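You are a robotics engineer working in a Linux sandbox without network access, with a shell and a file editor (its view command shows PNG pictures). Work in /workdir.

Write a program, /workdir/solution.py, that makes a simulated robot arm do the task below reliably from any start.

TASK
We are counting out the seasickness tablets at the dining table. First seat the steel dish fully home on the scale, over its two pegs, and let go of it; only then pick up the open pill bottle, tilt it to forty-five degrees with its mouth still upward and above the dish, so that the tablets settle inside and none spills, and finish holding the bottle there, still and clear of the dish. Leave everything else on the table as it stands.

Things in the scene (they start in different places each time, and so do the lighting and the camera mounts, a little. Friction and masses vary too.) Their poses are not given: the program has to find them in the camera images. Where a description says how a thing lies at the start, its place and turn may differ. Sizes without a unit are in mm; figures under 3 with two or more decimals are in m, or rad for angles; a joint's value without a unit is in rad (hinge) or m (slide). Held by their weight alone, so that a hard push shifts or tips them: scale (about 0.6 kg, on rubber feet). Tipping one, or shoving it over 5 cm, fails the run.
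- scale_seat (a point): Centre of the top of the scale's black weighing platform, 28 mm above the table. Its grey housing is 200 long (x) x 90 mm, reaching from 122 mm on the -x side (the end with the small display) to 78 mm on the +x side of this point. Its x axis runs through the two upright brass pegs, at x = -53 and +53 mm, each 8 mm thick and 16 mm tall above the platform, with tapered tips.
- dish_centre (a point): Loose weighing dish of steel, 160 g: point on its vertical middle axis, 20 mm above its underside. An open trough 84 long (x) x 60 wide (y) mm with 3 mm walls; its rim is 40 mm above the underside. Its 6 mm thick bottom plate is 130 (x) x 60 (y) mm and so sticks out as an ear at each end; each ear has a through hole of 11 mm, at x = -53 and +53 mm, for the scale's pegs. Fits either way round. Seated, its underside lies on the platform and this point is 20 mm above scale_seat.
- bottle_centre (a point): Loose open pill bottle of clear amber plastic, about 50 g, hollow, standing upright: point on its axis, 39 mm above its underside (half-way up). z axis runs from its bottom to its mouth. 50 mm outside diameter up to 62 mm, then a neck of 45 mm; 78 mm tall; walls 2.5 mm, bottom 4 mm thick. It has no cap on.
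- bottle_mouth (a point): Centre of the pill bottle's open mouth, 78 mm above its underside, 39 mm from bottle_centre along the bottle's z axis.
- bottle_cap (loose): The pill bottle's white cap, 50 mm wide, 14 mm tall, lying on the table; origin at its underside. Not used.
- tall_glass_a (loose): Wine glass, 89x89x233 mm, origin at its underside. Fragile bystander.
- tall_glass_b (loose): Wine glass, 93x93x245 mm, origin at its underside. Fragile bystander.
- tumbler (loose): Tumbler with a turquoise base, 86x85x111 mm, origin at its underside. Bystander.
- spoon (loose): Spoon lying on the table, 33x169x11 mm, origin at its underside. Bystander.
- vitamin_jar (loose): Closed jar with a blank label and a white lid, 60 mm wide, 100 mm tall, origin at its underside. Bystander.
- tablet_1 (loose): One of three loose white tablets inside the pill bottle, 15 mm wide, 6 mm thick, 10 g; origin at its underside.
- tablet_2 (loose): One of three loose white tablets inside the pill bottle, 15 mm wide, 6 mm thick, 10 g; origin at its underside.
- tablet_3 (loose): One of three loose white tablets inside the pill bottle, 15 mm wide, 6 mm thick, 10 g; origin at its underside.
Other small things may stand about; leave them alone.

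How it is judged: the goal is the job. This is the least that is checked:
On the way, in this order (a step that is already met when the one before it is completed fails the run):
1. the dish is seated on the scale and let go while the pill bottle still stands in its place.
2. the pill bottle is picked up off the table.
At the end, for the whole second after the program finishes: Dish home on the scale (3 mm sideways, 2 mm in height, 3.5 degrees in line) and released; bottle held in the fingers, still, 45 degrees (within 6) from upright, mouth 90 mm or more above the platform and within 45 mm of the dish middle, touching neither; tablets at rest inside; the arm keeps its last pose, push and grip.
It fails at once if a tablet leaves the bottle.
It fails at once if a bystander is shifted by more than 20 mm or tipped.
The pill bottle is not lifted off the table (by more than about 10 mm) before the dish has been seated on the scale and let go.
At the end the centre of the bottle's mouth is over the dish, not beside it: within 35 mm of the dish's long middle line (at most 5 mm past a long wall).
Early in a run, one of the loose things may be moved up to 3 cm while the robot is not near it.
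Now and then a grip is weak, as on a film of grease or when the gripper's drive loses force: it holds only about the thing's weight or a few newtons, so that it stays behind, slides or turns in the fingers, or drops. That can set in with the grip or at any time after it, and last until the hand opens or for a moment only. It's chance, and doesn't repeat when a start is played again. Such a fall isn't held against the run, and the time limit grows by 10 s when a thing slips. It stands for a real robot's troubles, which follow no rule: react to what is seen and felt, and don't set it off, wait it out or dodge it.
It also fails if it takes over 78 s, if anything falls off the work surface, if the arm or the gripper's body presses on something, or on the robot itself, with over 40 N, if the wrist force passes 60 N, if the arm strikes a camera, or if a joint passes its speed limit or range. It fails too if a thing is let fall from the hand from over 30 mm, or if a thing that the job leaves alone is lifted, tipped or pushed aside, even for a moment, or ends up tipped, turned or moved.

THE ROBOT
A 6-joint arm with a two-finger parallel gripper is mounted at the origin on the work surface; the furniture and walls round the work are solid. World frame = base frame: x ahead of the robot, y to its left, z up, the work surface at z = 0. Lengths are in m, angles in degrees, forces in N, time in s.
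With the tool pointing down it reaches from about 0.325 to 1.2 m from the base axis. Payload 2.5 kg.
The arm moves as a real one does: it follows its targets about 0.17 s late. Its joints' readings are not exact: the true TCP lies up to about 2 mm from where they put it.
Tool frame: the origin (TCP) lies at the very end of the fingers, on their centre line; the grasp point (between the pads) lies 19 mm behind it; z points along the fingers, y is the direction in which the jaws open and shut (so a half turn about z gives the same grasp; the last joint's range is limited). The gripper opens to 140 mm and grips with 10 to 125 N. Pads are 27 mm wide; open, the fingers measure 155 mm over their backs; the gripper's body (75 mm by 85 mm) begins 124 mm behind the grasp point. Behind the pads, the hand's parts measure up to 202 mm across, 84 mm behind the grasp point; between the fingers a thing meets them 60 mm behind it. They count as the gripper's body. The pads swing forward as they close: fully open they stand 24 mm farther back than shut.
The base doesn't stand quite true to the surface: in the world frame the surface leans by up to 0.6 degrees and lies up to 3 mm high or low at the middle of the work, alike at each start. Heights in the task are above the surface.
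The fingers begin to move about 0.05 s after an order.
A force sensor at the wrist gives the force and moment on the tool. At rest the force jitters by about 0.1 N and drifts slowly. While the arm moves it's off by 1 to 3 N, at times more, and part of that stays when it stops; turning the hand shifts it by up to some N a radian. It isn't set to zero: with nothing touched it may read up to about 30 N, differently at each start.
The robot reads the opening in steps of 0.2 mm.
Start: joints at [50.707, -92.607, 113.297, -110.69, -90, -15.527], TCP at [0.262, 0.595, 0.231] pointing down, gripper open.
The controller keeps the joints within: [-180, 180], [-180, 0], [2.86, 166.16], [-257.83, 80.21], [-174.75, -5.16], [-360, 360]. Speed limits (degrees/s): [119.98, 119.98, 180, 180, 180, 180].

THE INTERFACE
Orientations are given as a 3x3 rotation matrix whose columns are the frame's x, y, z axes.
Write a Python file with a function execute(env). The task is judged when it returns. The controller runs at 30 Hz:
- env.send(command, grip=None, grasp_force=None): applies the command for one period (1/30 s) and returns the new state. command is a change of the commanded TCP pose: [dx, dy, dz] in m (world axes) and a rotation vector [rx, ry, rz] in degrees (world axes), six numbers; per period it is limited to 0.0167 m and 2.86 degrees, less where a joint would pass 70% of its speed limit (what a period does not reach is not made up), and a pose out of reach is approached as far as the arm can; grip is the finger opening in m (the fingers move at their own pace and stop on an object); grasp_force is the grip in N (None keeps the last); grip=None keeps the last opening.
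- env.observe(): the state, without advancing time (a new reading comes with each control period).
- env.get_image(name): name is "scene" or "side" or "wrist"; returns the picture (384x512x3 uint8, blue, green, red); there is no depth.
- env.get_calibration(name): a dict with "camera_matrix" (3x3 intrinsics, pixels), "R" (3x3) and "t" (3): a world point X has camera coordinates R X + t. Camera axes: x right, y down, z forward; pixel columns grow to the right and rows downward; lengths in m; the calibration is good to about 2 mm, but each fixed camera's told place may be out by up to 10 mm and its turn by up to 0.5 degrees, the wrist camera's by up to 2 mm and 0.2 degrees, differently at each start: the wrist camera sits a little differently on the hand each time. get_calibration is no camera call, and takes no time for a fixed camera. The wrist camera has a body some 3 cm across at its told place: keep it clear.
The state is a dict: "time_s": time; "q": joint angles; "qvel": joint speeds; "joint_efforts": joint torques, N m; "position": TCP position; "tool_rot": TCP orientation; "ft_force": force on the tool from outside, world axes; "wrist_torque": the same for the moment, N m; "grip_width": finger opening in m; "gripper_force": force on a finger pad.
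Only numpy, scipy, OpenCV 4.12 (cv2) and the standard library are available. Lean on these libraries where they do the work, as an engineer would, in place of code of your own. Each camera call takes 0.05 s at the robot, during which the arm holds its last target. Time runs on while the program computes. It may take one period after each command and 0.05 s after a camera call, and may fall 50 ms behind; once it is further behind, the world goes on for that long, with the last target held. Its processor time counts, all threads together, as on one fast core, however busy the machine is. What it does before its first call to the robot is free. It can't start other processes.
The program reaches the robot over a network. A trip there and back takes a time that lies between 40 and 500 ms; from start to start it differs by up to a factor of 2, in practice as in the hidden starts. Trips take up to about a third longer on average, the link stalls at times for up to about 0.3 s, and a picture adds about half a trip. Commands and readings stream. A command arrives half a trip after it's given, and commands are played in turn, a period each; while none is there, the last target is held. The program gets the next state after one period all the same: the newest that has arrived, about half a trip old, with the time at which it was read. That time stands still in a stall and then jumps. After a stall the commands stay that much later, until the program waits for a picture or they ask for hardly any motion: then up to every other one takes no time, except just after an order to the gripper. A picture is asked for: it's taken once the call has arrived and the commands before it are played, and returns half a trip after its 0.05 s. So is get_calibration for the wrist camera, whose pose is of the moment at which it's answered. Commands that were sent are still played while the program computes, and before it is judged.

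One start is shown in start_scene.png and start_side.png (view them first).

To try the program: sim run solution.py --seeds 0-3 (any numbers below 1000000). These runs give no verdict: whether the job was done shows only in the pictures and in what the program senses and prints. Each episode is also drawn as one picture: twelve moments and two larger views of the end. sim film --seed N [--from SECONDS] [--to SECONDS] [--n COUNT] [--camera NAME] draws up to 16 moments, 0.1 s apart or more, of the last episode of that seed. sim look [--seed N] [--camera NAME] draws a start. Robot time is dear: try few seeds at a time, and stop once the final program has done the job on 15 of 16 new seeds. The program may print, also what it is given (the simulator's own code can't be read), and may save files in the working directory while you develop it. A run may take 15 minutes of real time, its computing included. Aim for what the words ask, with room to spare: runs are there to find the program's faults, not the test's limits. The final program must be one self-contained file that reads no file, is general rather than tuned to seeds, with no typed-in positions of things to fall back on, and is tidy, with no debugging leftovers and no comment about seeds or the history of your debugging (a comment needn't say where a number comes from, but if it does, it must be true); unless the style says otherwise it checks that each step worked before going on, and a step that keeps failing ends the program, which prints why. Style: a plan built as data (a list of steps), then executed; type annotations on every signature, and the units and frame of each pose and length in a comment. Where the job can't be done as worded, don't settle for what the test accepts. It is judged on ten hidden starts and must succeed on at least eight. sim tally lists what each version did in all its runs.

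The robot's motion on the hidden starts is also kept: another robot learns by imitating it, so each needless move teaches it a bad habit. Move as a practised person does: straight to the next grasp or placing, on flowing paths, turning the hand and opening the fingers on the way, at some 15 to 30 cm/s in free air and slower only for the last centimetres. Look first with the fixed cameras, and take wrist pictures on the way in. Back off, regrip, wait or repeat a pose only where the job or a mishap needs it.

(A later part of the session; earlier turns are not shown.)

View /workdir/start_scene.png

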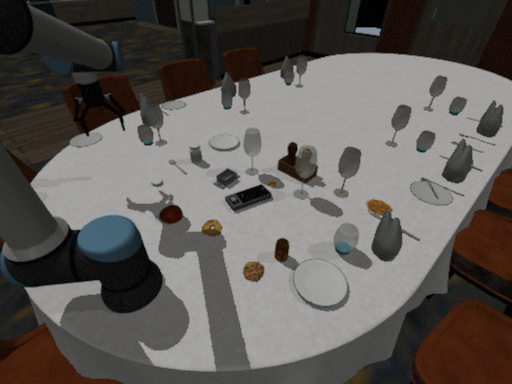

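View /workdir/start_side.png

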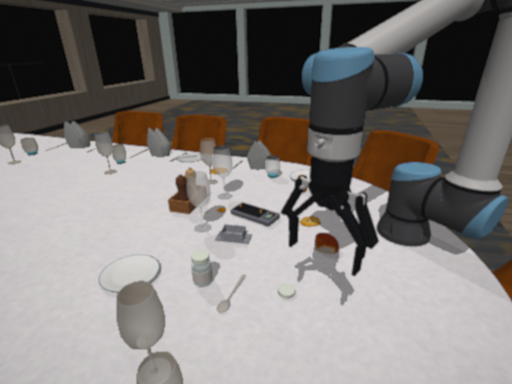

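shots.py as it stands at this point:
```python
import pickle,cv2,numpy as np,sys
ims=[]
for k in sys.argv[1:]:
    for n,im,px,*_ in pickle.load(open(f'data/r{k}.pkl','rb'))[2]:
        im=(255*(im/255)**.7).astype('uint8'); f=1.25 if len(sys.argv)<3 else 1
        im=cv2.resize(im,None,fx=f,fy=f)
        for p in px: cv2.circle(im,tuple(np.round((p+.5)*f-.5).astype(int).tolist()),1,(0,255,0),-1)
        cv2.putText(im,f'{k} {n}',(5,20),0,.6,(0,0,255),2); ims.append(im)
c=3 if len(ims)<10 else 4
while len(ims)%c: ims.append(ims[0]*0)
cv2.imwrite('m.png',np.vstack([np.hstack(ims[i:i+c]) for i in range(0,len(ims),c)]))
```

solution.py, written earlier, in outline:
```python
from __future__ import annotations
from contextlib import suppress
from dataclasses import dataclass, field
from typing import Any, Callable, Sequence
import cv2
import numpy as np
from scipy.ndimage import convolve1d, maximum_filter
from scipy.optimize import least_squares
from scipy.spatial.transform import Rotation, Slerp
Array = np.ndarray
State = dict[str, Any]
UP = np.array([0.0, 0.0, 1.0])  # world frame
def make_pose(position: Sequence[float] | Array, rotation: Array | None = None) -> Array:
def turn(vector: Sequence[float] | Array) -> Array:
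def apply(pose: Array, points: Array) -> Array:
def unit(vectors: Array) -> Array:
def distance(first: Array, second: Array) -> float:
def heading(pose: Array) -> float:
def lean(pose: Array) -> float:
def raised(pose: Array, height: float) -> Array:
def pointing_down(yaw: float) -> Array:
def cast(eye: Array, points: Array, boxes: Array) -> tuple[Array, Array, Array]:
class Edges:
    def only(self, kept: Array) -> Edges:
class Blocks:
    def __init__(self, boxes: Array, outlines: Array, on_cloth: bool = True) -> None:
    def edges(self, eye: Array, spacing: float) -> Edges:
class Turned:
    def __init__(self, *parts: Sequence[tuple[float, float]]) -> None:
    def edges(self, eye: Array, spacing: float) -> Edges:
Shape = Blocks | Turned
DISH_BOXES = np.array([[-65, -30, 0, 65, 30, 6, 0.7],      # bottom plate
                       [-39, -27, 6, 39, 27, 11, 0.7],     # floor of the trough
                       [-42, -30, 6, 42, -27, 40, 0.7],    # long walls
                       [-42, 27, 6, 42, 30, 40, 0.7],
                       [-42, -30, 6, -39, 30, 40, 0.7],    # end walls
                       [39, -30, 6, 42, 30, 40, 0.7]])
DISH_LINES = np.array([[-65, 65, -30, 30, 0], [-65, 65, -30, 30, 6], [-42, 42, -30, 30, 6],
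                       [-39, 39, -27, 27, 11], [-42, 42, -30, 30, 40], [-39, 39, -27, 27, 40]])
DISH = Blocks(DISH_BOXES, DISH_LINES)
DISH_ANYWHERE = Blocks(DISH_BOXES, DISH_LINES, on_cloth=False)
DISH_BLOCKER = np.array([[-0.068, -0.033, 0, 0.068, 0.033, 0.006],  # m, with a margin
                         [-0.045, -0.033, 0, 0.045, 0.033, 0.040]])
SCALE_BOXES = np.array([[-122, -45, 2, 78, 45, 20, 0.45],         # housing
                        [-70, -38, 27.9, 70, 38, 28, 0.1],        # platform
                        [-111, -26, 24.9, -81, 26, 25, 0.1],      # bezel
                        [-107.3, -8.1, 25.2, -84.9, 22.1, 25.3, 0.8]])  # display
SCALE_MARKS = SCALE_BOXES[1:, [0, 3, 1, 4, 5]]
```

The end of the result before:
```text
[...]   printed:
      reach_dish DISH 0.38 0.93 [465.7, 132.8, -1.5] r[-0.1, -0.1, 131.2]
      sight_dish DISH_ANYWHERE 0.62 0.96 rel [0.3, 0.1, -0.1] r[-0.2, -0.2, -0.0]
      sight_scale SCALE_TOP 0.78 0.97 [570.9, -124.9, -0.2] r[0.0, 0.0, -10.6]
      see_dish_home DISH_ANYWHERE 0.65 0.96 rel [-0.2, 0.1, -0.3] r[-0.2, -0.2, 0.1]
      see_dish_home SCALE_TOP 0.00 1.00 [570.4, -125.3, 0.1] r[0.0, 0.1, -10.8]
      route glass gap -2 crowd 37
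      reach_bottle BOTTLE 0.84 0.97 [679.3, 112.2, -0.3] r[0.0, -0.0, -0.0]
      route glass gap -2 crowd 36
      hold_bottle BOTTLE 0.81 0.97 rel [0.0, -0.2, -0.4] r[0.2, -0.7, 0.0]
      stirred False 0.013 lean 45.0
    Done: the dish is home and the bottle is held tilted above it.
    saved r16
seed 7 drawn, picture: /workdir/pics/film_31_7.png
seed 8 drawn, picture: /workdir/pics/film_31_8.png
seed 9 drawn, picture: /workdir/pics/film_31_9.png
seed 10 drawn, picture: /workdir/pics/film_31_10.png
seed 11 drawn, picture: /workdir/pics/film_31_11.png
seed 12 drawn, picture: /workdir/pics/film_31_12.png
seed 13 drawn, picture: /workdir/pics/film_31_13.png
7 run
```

```bash
cd /workdir; python3 - <<'E'
import pickle,numpy as np
for k in (12,13):
    log=pickle.load(open(f'data/r{k}.pkl','rb'))[0]
    F=np.array([s['ft_force'] for c,_,s in log]); d=np.linalg.norm(F-np.median(F,0),axis=1); i=d.argmax()
    for c,kk,s in log[i-14:i+8]: print(k,round(s['time_s'],2),(s['position']*1000).round(1),(s['ft_force']-np.median(F,0)).round(1),round(s['grip_width']*1000,1),round(s['gripper_force'],1),round(c[2]*30,3),kk)
E
python3 shots.py 12; cp m.png m2.png; sim film --seed 13 --from 11.5 --to 16.5 --n 12 --camera side
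```

View /workdir/m2.png

```text
12 9.42 [ 598.1 -203.3   69.4] [ 0.2  0.4 -1.3] 59.1 25.6 -0.038 {}
12 9.45 [ 599.  -202.9   67.3] [-0.2  0.1 -1.2] 59.1 25.6 -0.034 {}
12 9.48 [ 599.7 -202.6   65.3] [ 0.2 -0.5 -1.1] 59.1 25.6 -0.032 {}
12 9.52 [ 600.2 -202.4   63.4] [ 0.2  0.1 -0.9] 59.1 25.6 -0.03 {}
12 9.55 [ 600.6 -202.2   61.7] [ 0.6  0.7 -0.9] 59.1 25.6 -0.03 {}
12 9.58 [ 600.8 -202.2   60.2] [ 0.4  0.7 -1.2] 59.1 25.6 -0.03 {}
12 9.62 [ 601.  -202.1   58.9] [-0.   0.8 -0.8] 59.1 25.6 -0.03 {}
12 9.65 [ 601.1 -202.    57.6] [-0.   0.3 -0.9] 59.1 25.6 -0.03 {}
12 9.68 [ 601.2 -202.    56.4] [ 0.   0.4 -1. ] 59.1 25.6 -0.03 {}
12 9.72 [ 601.2 -202.    55.2] [ 0.2  0.1 -0.9] 59.1 25.6 -0.03 {}
12 9.75 [ 601.3 -202.    54.2] [-1.4  0.7  4.9] 59.1 26.2 -0.03 {}
12 9.78 [ 601.7 -202.3   53.5] [-4.3  3.  23.8] 59.1 27.7 0.05 {}
12 9.82 [ 602.2 -202.6   53.1] [-6.   3.4 34.5] 59.1 28.6 0.101 {}
12 9.85 [ 602.9 -203.    52.8] [-8.2  5.4 45.9] 59.1 29.6 0.05 {}
12 9.89 [ 603.5 -203.4   52.6] [-8.   5.1 50. ] 59.1 30.0 0.0 {}
12 9.92 [ 603.7 -203.6   52.7] [-5.7  3.7 42.5] 59.1 29.4 0.0 {}
12 9.95 [ 603.6 -203.5   53. ] [ 0.3  0.1 26.3] 59.1 28.0 0.0 {}
12 9.98 [ 603.4 -203.4   53.4] [ 3.2 -1.5 15. ] 59.1 27.0 0.0 {}
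12 10.02 [ 603.1 -203.2   53.8] [ 2.  -0.6 10.3] 59.1 26.6 0.0 {}
12 10.05 [ 602.8 -202.9   54. ] [ 1.4 -0.6  6.8] 59.1 26.4 0.0 {}
12 10.08 [ 602.4 -202.7   54.1] [ 1.1 -0.4  4.7] 59.1 26.2 0.0 {}
12 10.12 [ 602.2 -202.6   54.2] [ 0.8 -0.3  3.4] 59.1 26.1 0.0 {}
13 12.35 [515.4 -83.4  39.3] [ 0.2  0.4 -0.9] 59.1 25.7 -0.006 {}
13 12.39 [515.4 -83.3  39.1] [ 0.4 -0.  -1.1] 59.1 25.7 -0.006 {}
13 12.43 [515.5 -83.3  38.9] [ 0.2  0.  -1.2] 59.1 25.7 -0.006 {}
13 12.46 [515.4 -83.3  38.7] [-0.5  0.8  3. ] 59.1 26.0 -0.006 {}
13 12.49 [515.5 -83.4  38.6] [-1.1  1.   6.8] 59.1 26.3 0.019 {}
13 12.53 [515.7 -83.5  38.5] [-2.   1.3  9.7] 59.1 26.5 0.039 {}
13 12.56 [515.8 -83.5  38.5] [-2.6  1.7 12.7] 59.1 26.8 0.019 {}
13 12.59 [516.  -83.6  38.5] [-3.1  1.9 15.8] 59.1 27.0 0.0 {'grip': 0.088, 'grasp_force': None}
13 12.62 [516.1 -83.7  38.4] [-3.8  2.4 18.8] 59.1 27.3 0.0 {}
13 12.66 [516.3 -83.7  38.3] [-4.6  2.6 22. ] 59.1 27.6 0.0 {}
13 12.69 [516.4 -83.8  38.3] [-5.2  3.  25.2] 59.1 27.8 0.0 {}
13 12.72 [516.6 -83.9  38.2] [-6.4  3.3 29. ] 59.1 28.1 0.0 {}
13 12.76 [516.7 -84.   38.2] [-9.5  4.7 35.3] 59.1 28.6 0.0 {}
13 12.79 [516.7 -84.   38.1] [-11.9   5.6  40.6] 59.1 29.1 0.0 {}
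13 12.82 [516.7 -84.   38.1] [-12.5   5.9  40.8] 59.1 29.2 0.0 {}
13 12.86 [516.7 -84.   38.2] [-8.   4.1 30.8] 59.1 28.4 0.0 {}
13 12.89 [516.6 -83.9  38.3] [-2.8  2.  17.7] 59.1 27.3 0.0 {}
13 12.93 [516.2 -83.7  38.2] [ 0.2  0.3 -0.2] 65.0 0.0 0.0 {}
13 12.96 [515.9 -83.6  38.2] [0.2 0.2 0.2] 73.1 0.0 0.0 {}
13 12.99 [515.7 -83.5  38.3] [0.2 0.1 0.2] 81.5 0.0 0.0 {}
13 13.47 [515.5 -83.4  38.7] [0.3 0.1 0.2] 87.9 0.0 0.001 {}
13 13.49 [515.6 -83.4  38.7] [0.3 0.1 0.2] 87.9 0.0 0.003 {}
picture: /workdir/pics/part_1_13.png
```

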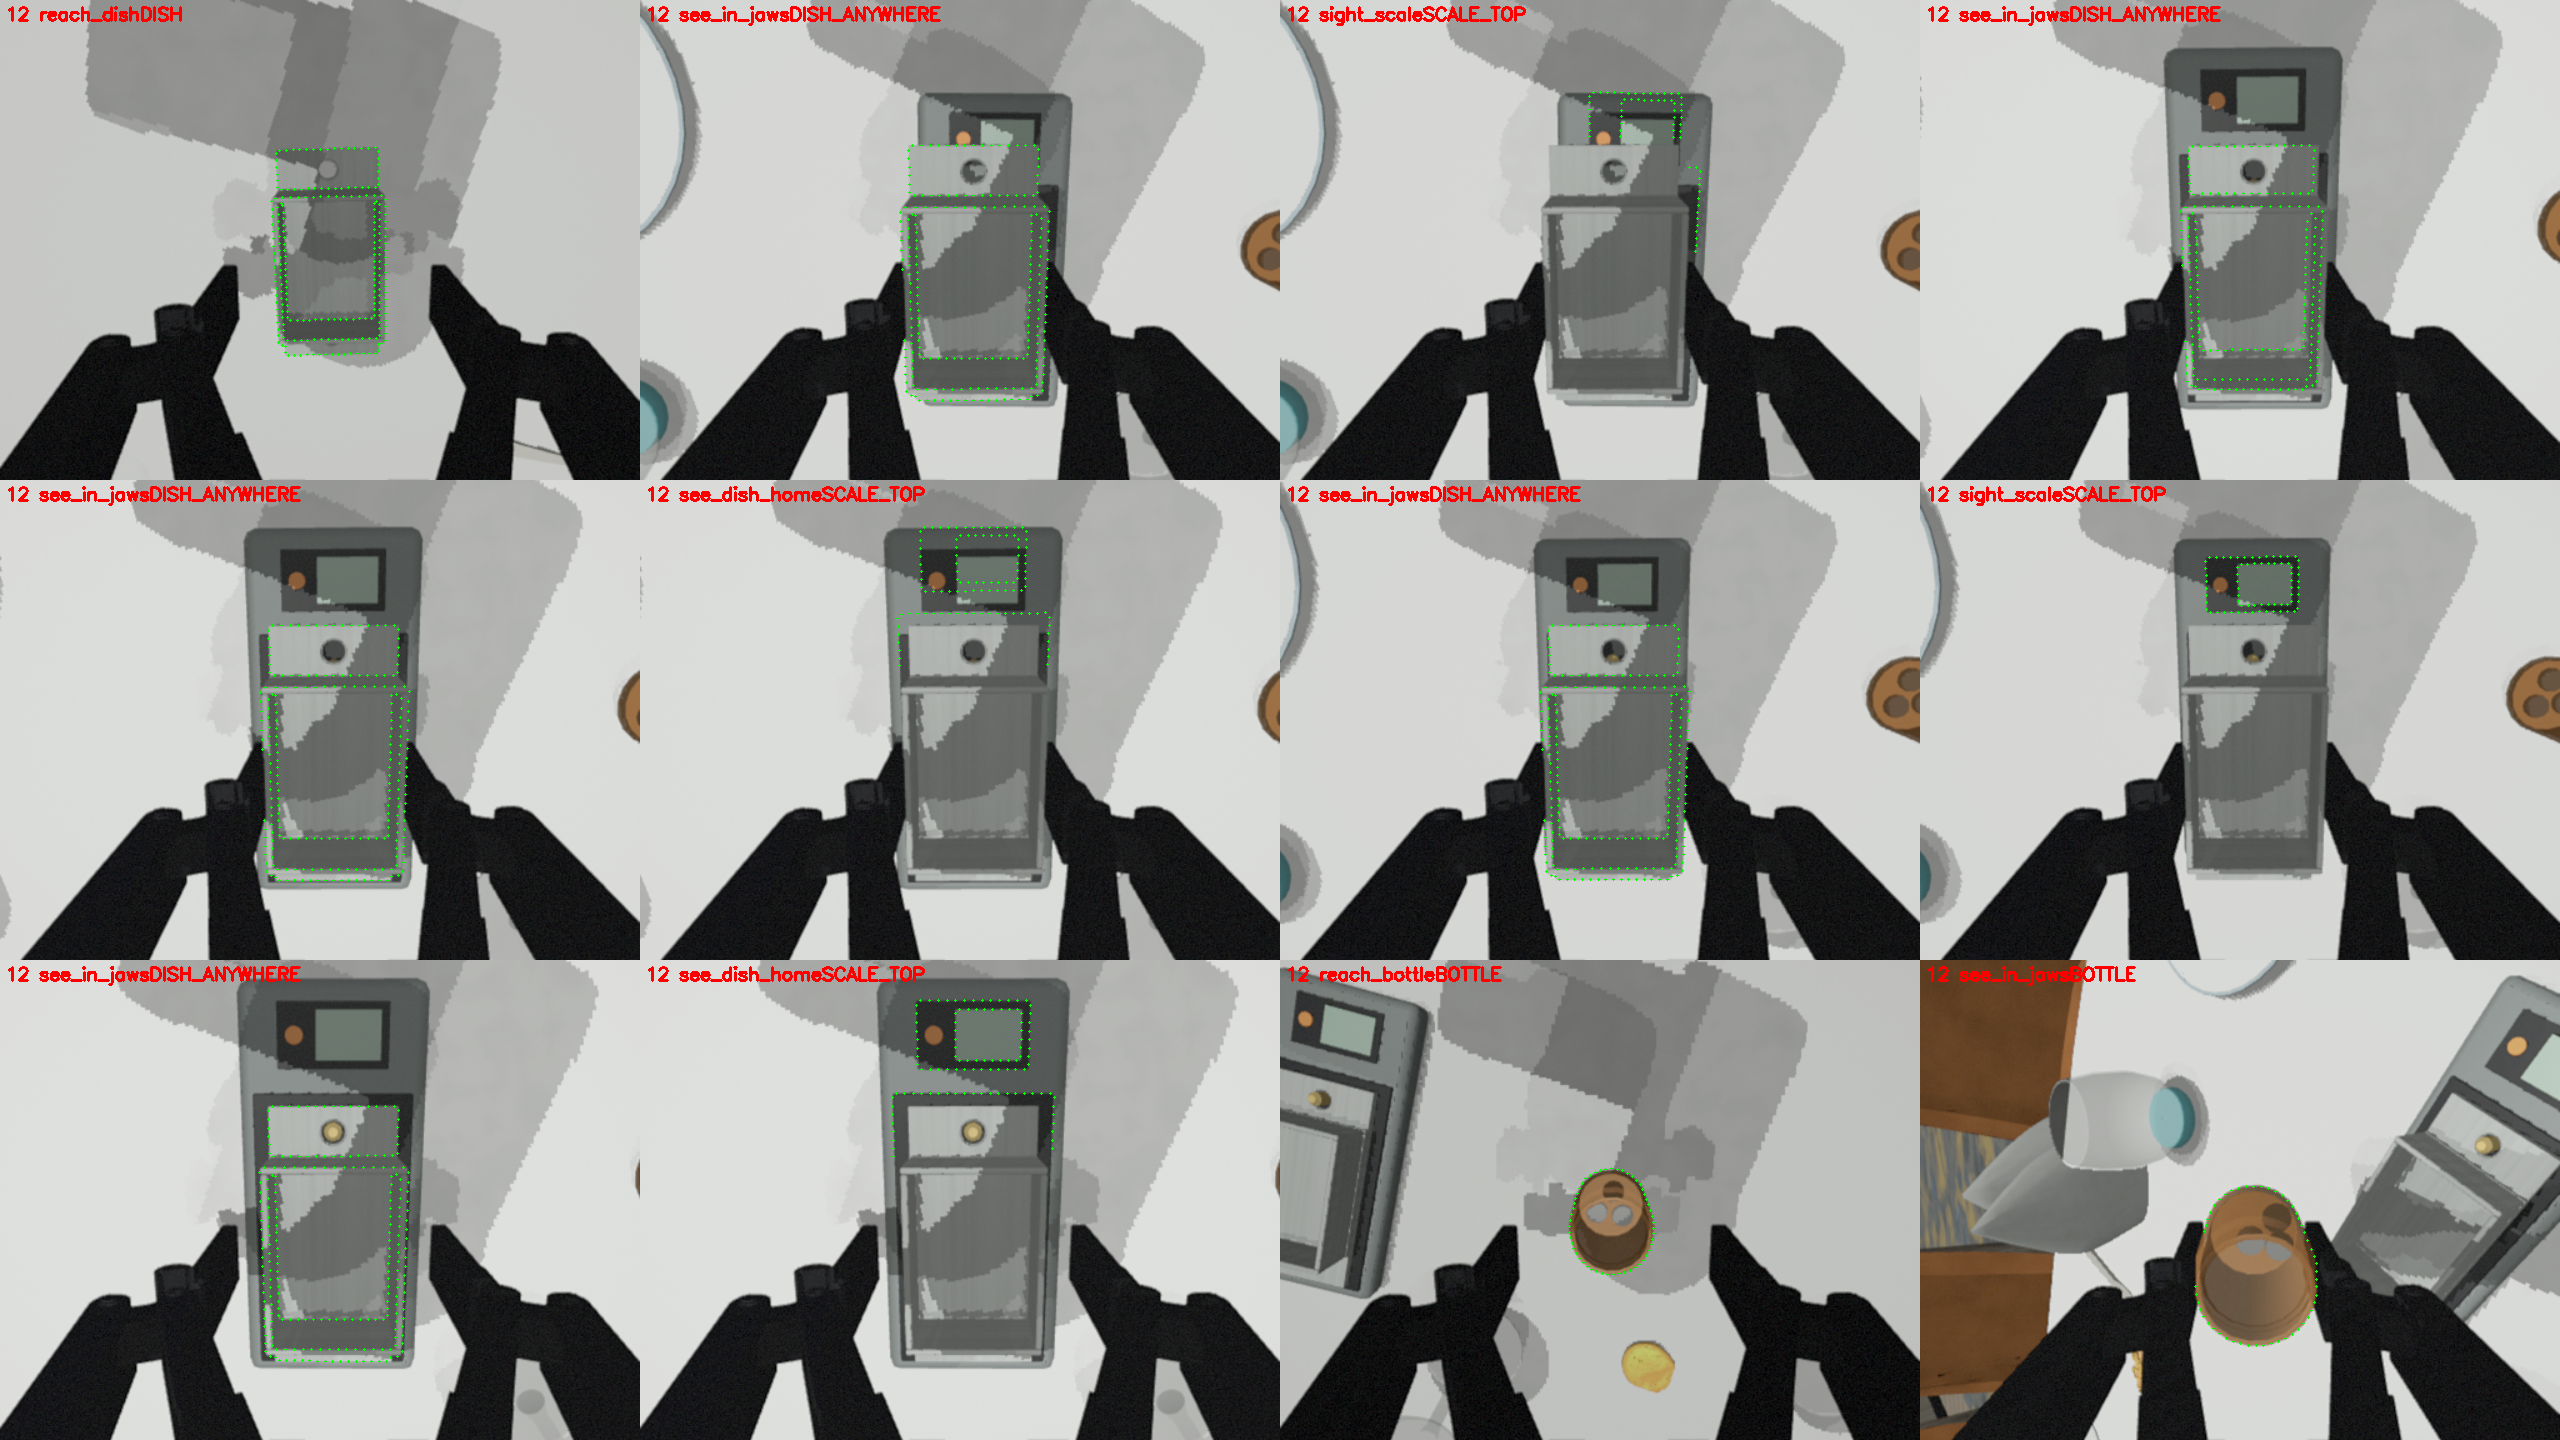

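View /workdir/pics/part_1_13.png

```bash
cd /workdir; cat > t9.py <<'E'
from solution import *
import pickle,glob
def sv(k):
    log,pics,sh=pickle.load(open(f'data/r{k}.pkl','rb')); return [View(im,c['camera_matrix'],camera_pose(c)) for n,im,c,_ in pics if c],pics,sh,log
if __name__=='__main__':
  vs,pics,sh,log=sv(16); print(find_glasses(vs[:2]))
  for n,im,c,s in pics[2:]: print(s['time_s'],s['position'],np.degrees(heading(make_pose([0,0,0],s['tool_rot']))))
  for k in list(range(7))+list(range(10,17)):
    v=sv(k)[0][0]; o=''
    for s,p in scan(v,BOTTLE,np.zeros(1),.039,.8)[:3]:
        b,g,r=v.read(v.colour,apply(p,grid(.01,.005)+.04*UP)[None])[0].mean(0); o+=f'| {s:.2f} {p[:2,3].round(2)} hue {(g-b)/(r-b):.2f} br {g/np.percentile(v.grey,80):.2f} '
    print(k,o)
E
python3 t9.py; python3 shots.py 16
```

View /workdir/m.png

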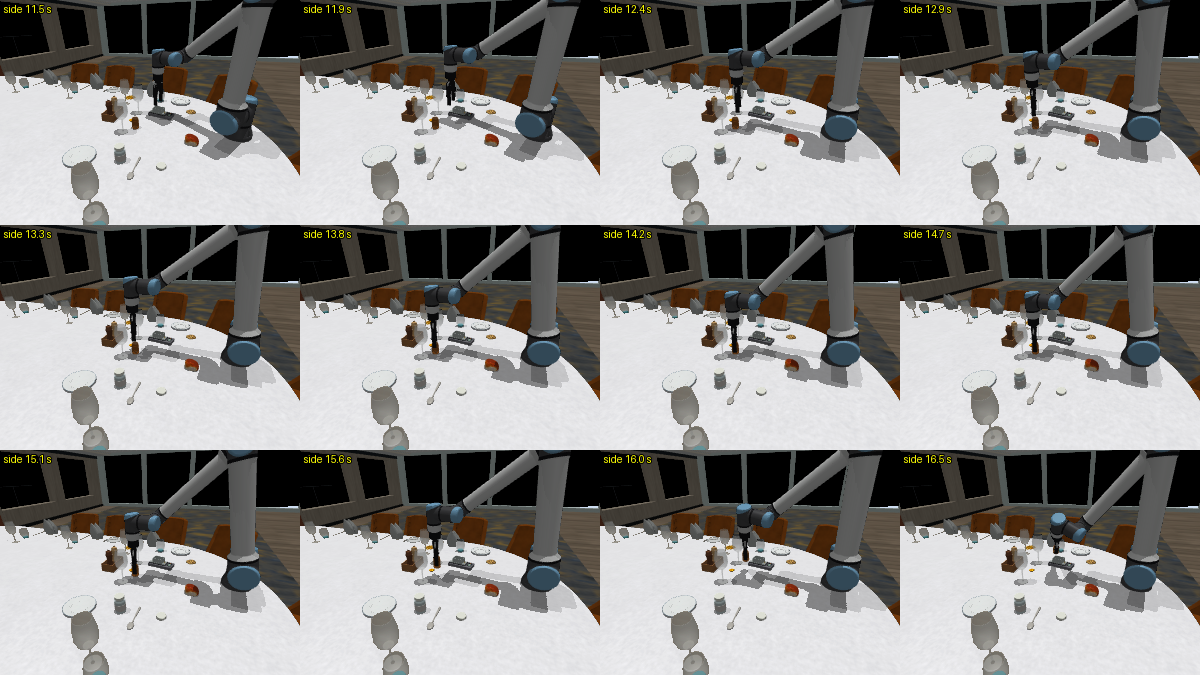

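```text
[array([0.74 , 0.186, 0.   ]), array([ 0.744, -0.126,  0.   ])]
4.0083 [0.46200315 0.12999119 0.07114613] 140.9992997954931
8.025 [ 0.55484381 -0.10287299  0.08884922] 167.9935793288292
10.4167 [ 0.57112763 -0.12480831  0.03820509] 169.4047101057108
13.0167 [0.68000402 0.11492711 0.11104102] -160.60639614933422
17.125 [ 0.58377747 -0.16320212  0.12764359] -160.59690120206497
17.625 [ 0.58376844 -0.16323194  0.12767521] -160.59594665494717
0 | 0.66 [0.54 0.06] hue 0.31 br 0.25 | 0.39 [ 0.35 -0.01] hue 0.63 br 0.59 | 0.33 [0.29 0.2 ] hue 0.12 br 0.25 
1 | 0.73 [ 0.54 -0.14] hue 0.29 br 0.23 | 0.49 [ 0.3  -0.26] hue 0.56 br 0.54 | 0.22 [0.29 0.19] hue 0.12 br 0.29 
2 | 0.81 [ 0.56 -0.24] hue 0.40 br 0.10 | 0.43 [ 0.3  -0.26] hue 0.55 br 0.42 | 0.18 [0.29 0.19] hue 0.16 br 0.08 
3 | 0.77 [0.6  0.02] hue 0.42 br 0.10 | 0.44 [ 0.3  -0.26] hue 0.57 br 0.42 | 0.40 [ 0.34 -0.02] hue 0.64 br 0.55 
4 | 0.80 [ 0.48 -0.1 ] hue 0.41 br 0.12 | 0.43 [ 0.31 -0.26] hue 0.54 br 0.43 | 0.40 [ 0.34 -0.03] hue 0.62 br 0.59 
5 | 0.75 [0.54 0.2 ] hue 0.38 br 0.09 | 0.43 [ 0.3  -0.26] hue 0.58 br 0.51 | 0.32 [0.58 0.24] hue 0.42 br 0.17 
6 | 0.74 [0.52 0.24] hue 0.32 br 0.20 | 0.49 [ 0.31 -0.26] hue 0.55 br 0.55 | 0.39 [ 0.34 -0.02] hue 0.73 br 0.74 
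10 | 0.80 [0.6  0.02] hue 0.42 br 0.10 | 0.43 [ 0.3  -0.25] hue 0.57 br 0.46 | 0.39 [ 0.34 -0.01] hue 0.65 br 0.62 
11 | 0.69 [ 0.61 -0.08] hue 0.32 br 0.28 | 0.38 [0.29 0.18] hue 0.12 br 0.29 | 0.37 [ 0.34 -0.02] hue 0.61 br 0.63 
12 | 0.68 [ 0.62 -0.01] hue 0.34 br 0.19 | 0.46 [ 0.3  -0.26] hue 0.55 br 0.48 | 0.40 [ 0.34 -0.01] hue 0.62 br 0.62 
13 | 0.67 [0.54 0.17] hue 0.20 br 0.24 | 0.36 [0.29 0.16] hue 0.10 br 0.25 | 0.11 [ 0.71 -0.04] hue 0.16 br 0.86 
14 | 0.59 [0.6  0.06] hue 0.38 br 0.24 | 0.42 [ 0.31 -0.27] hue 0.58 br 0.44 | 0.41 [ 0.34 -0.02] hue 0.66 br 0.60 
15 | 0.80 [0.4 0.2] hue 0.38 br 0.12 | 0.46 [ 0.3  -0.27] hue 0.54 br 0.41 | 0.34 [0.43 0.24] hue 0.41 br 0.16 
16 | 0.75 [0.68 0.11] hue 0.42 br 0.14 | 0.44 [ 0.3  -0.26] hue 0.56 br 0.41 | 0.27 [0.29 0.18] hue 0.16 br 0.13
```

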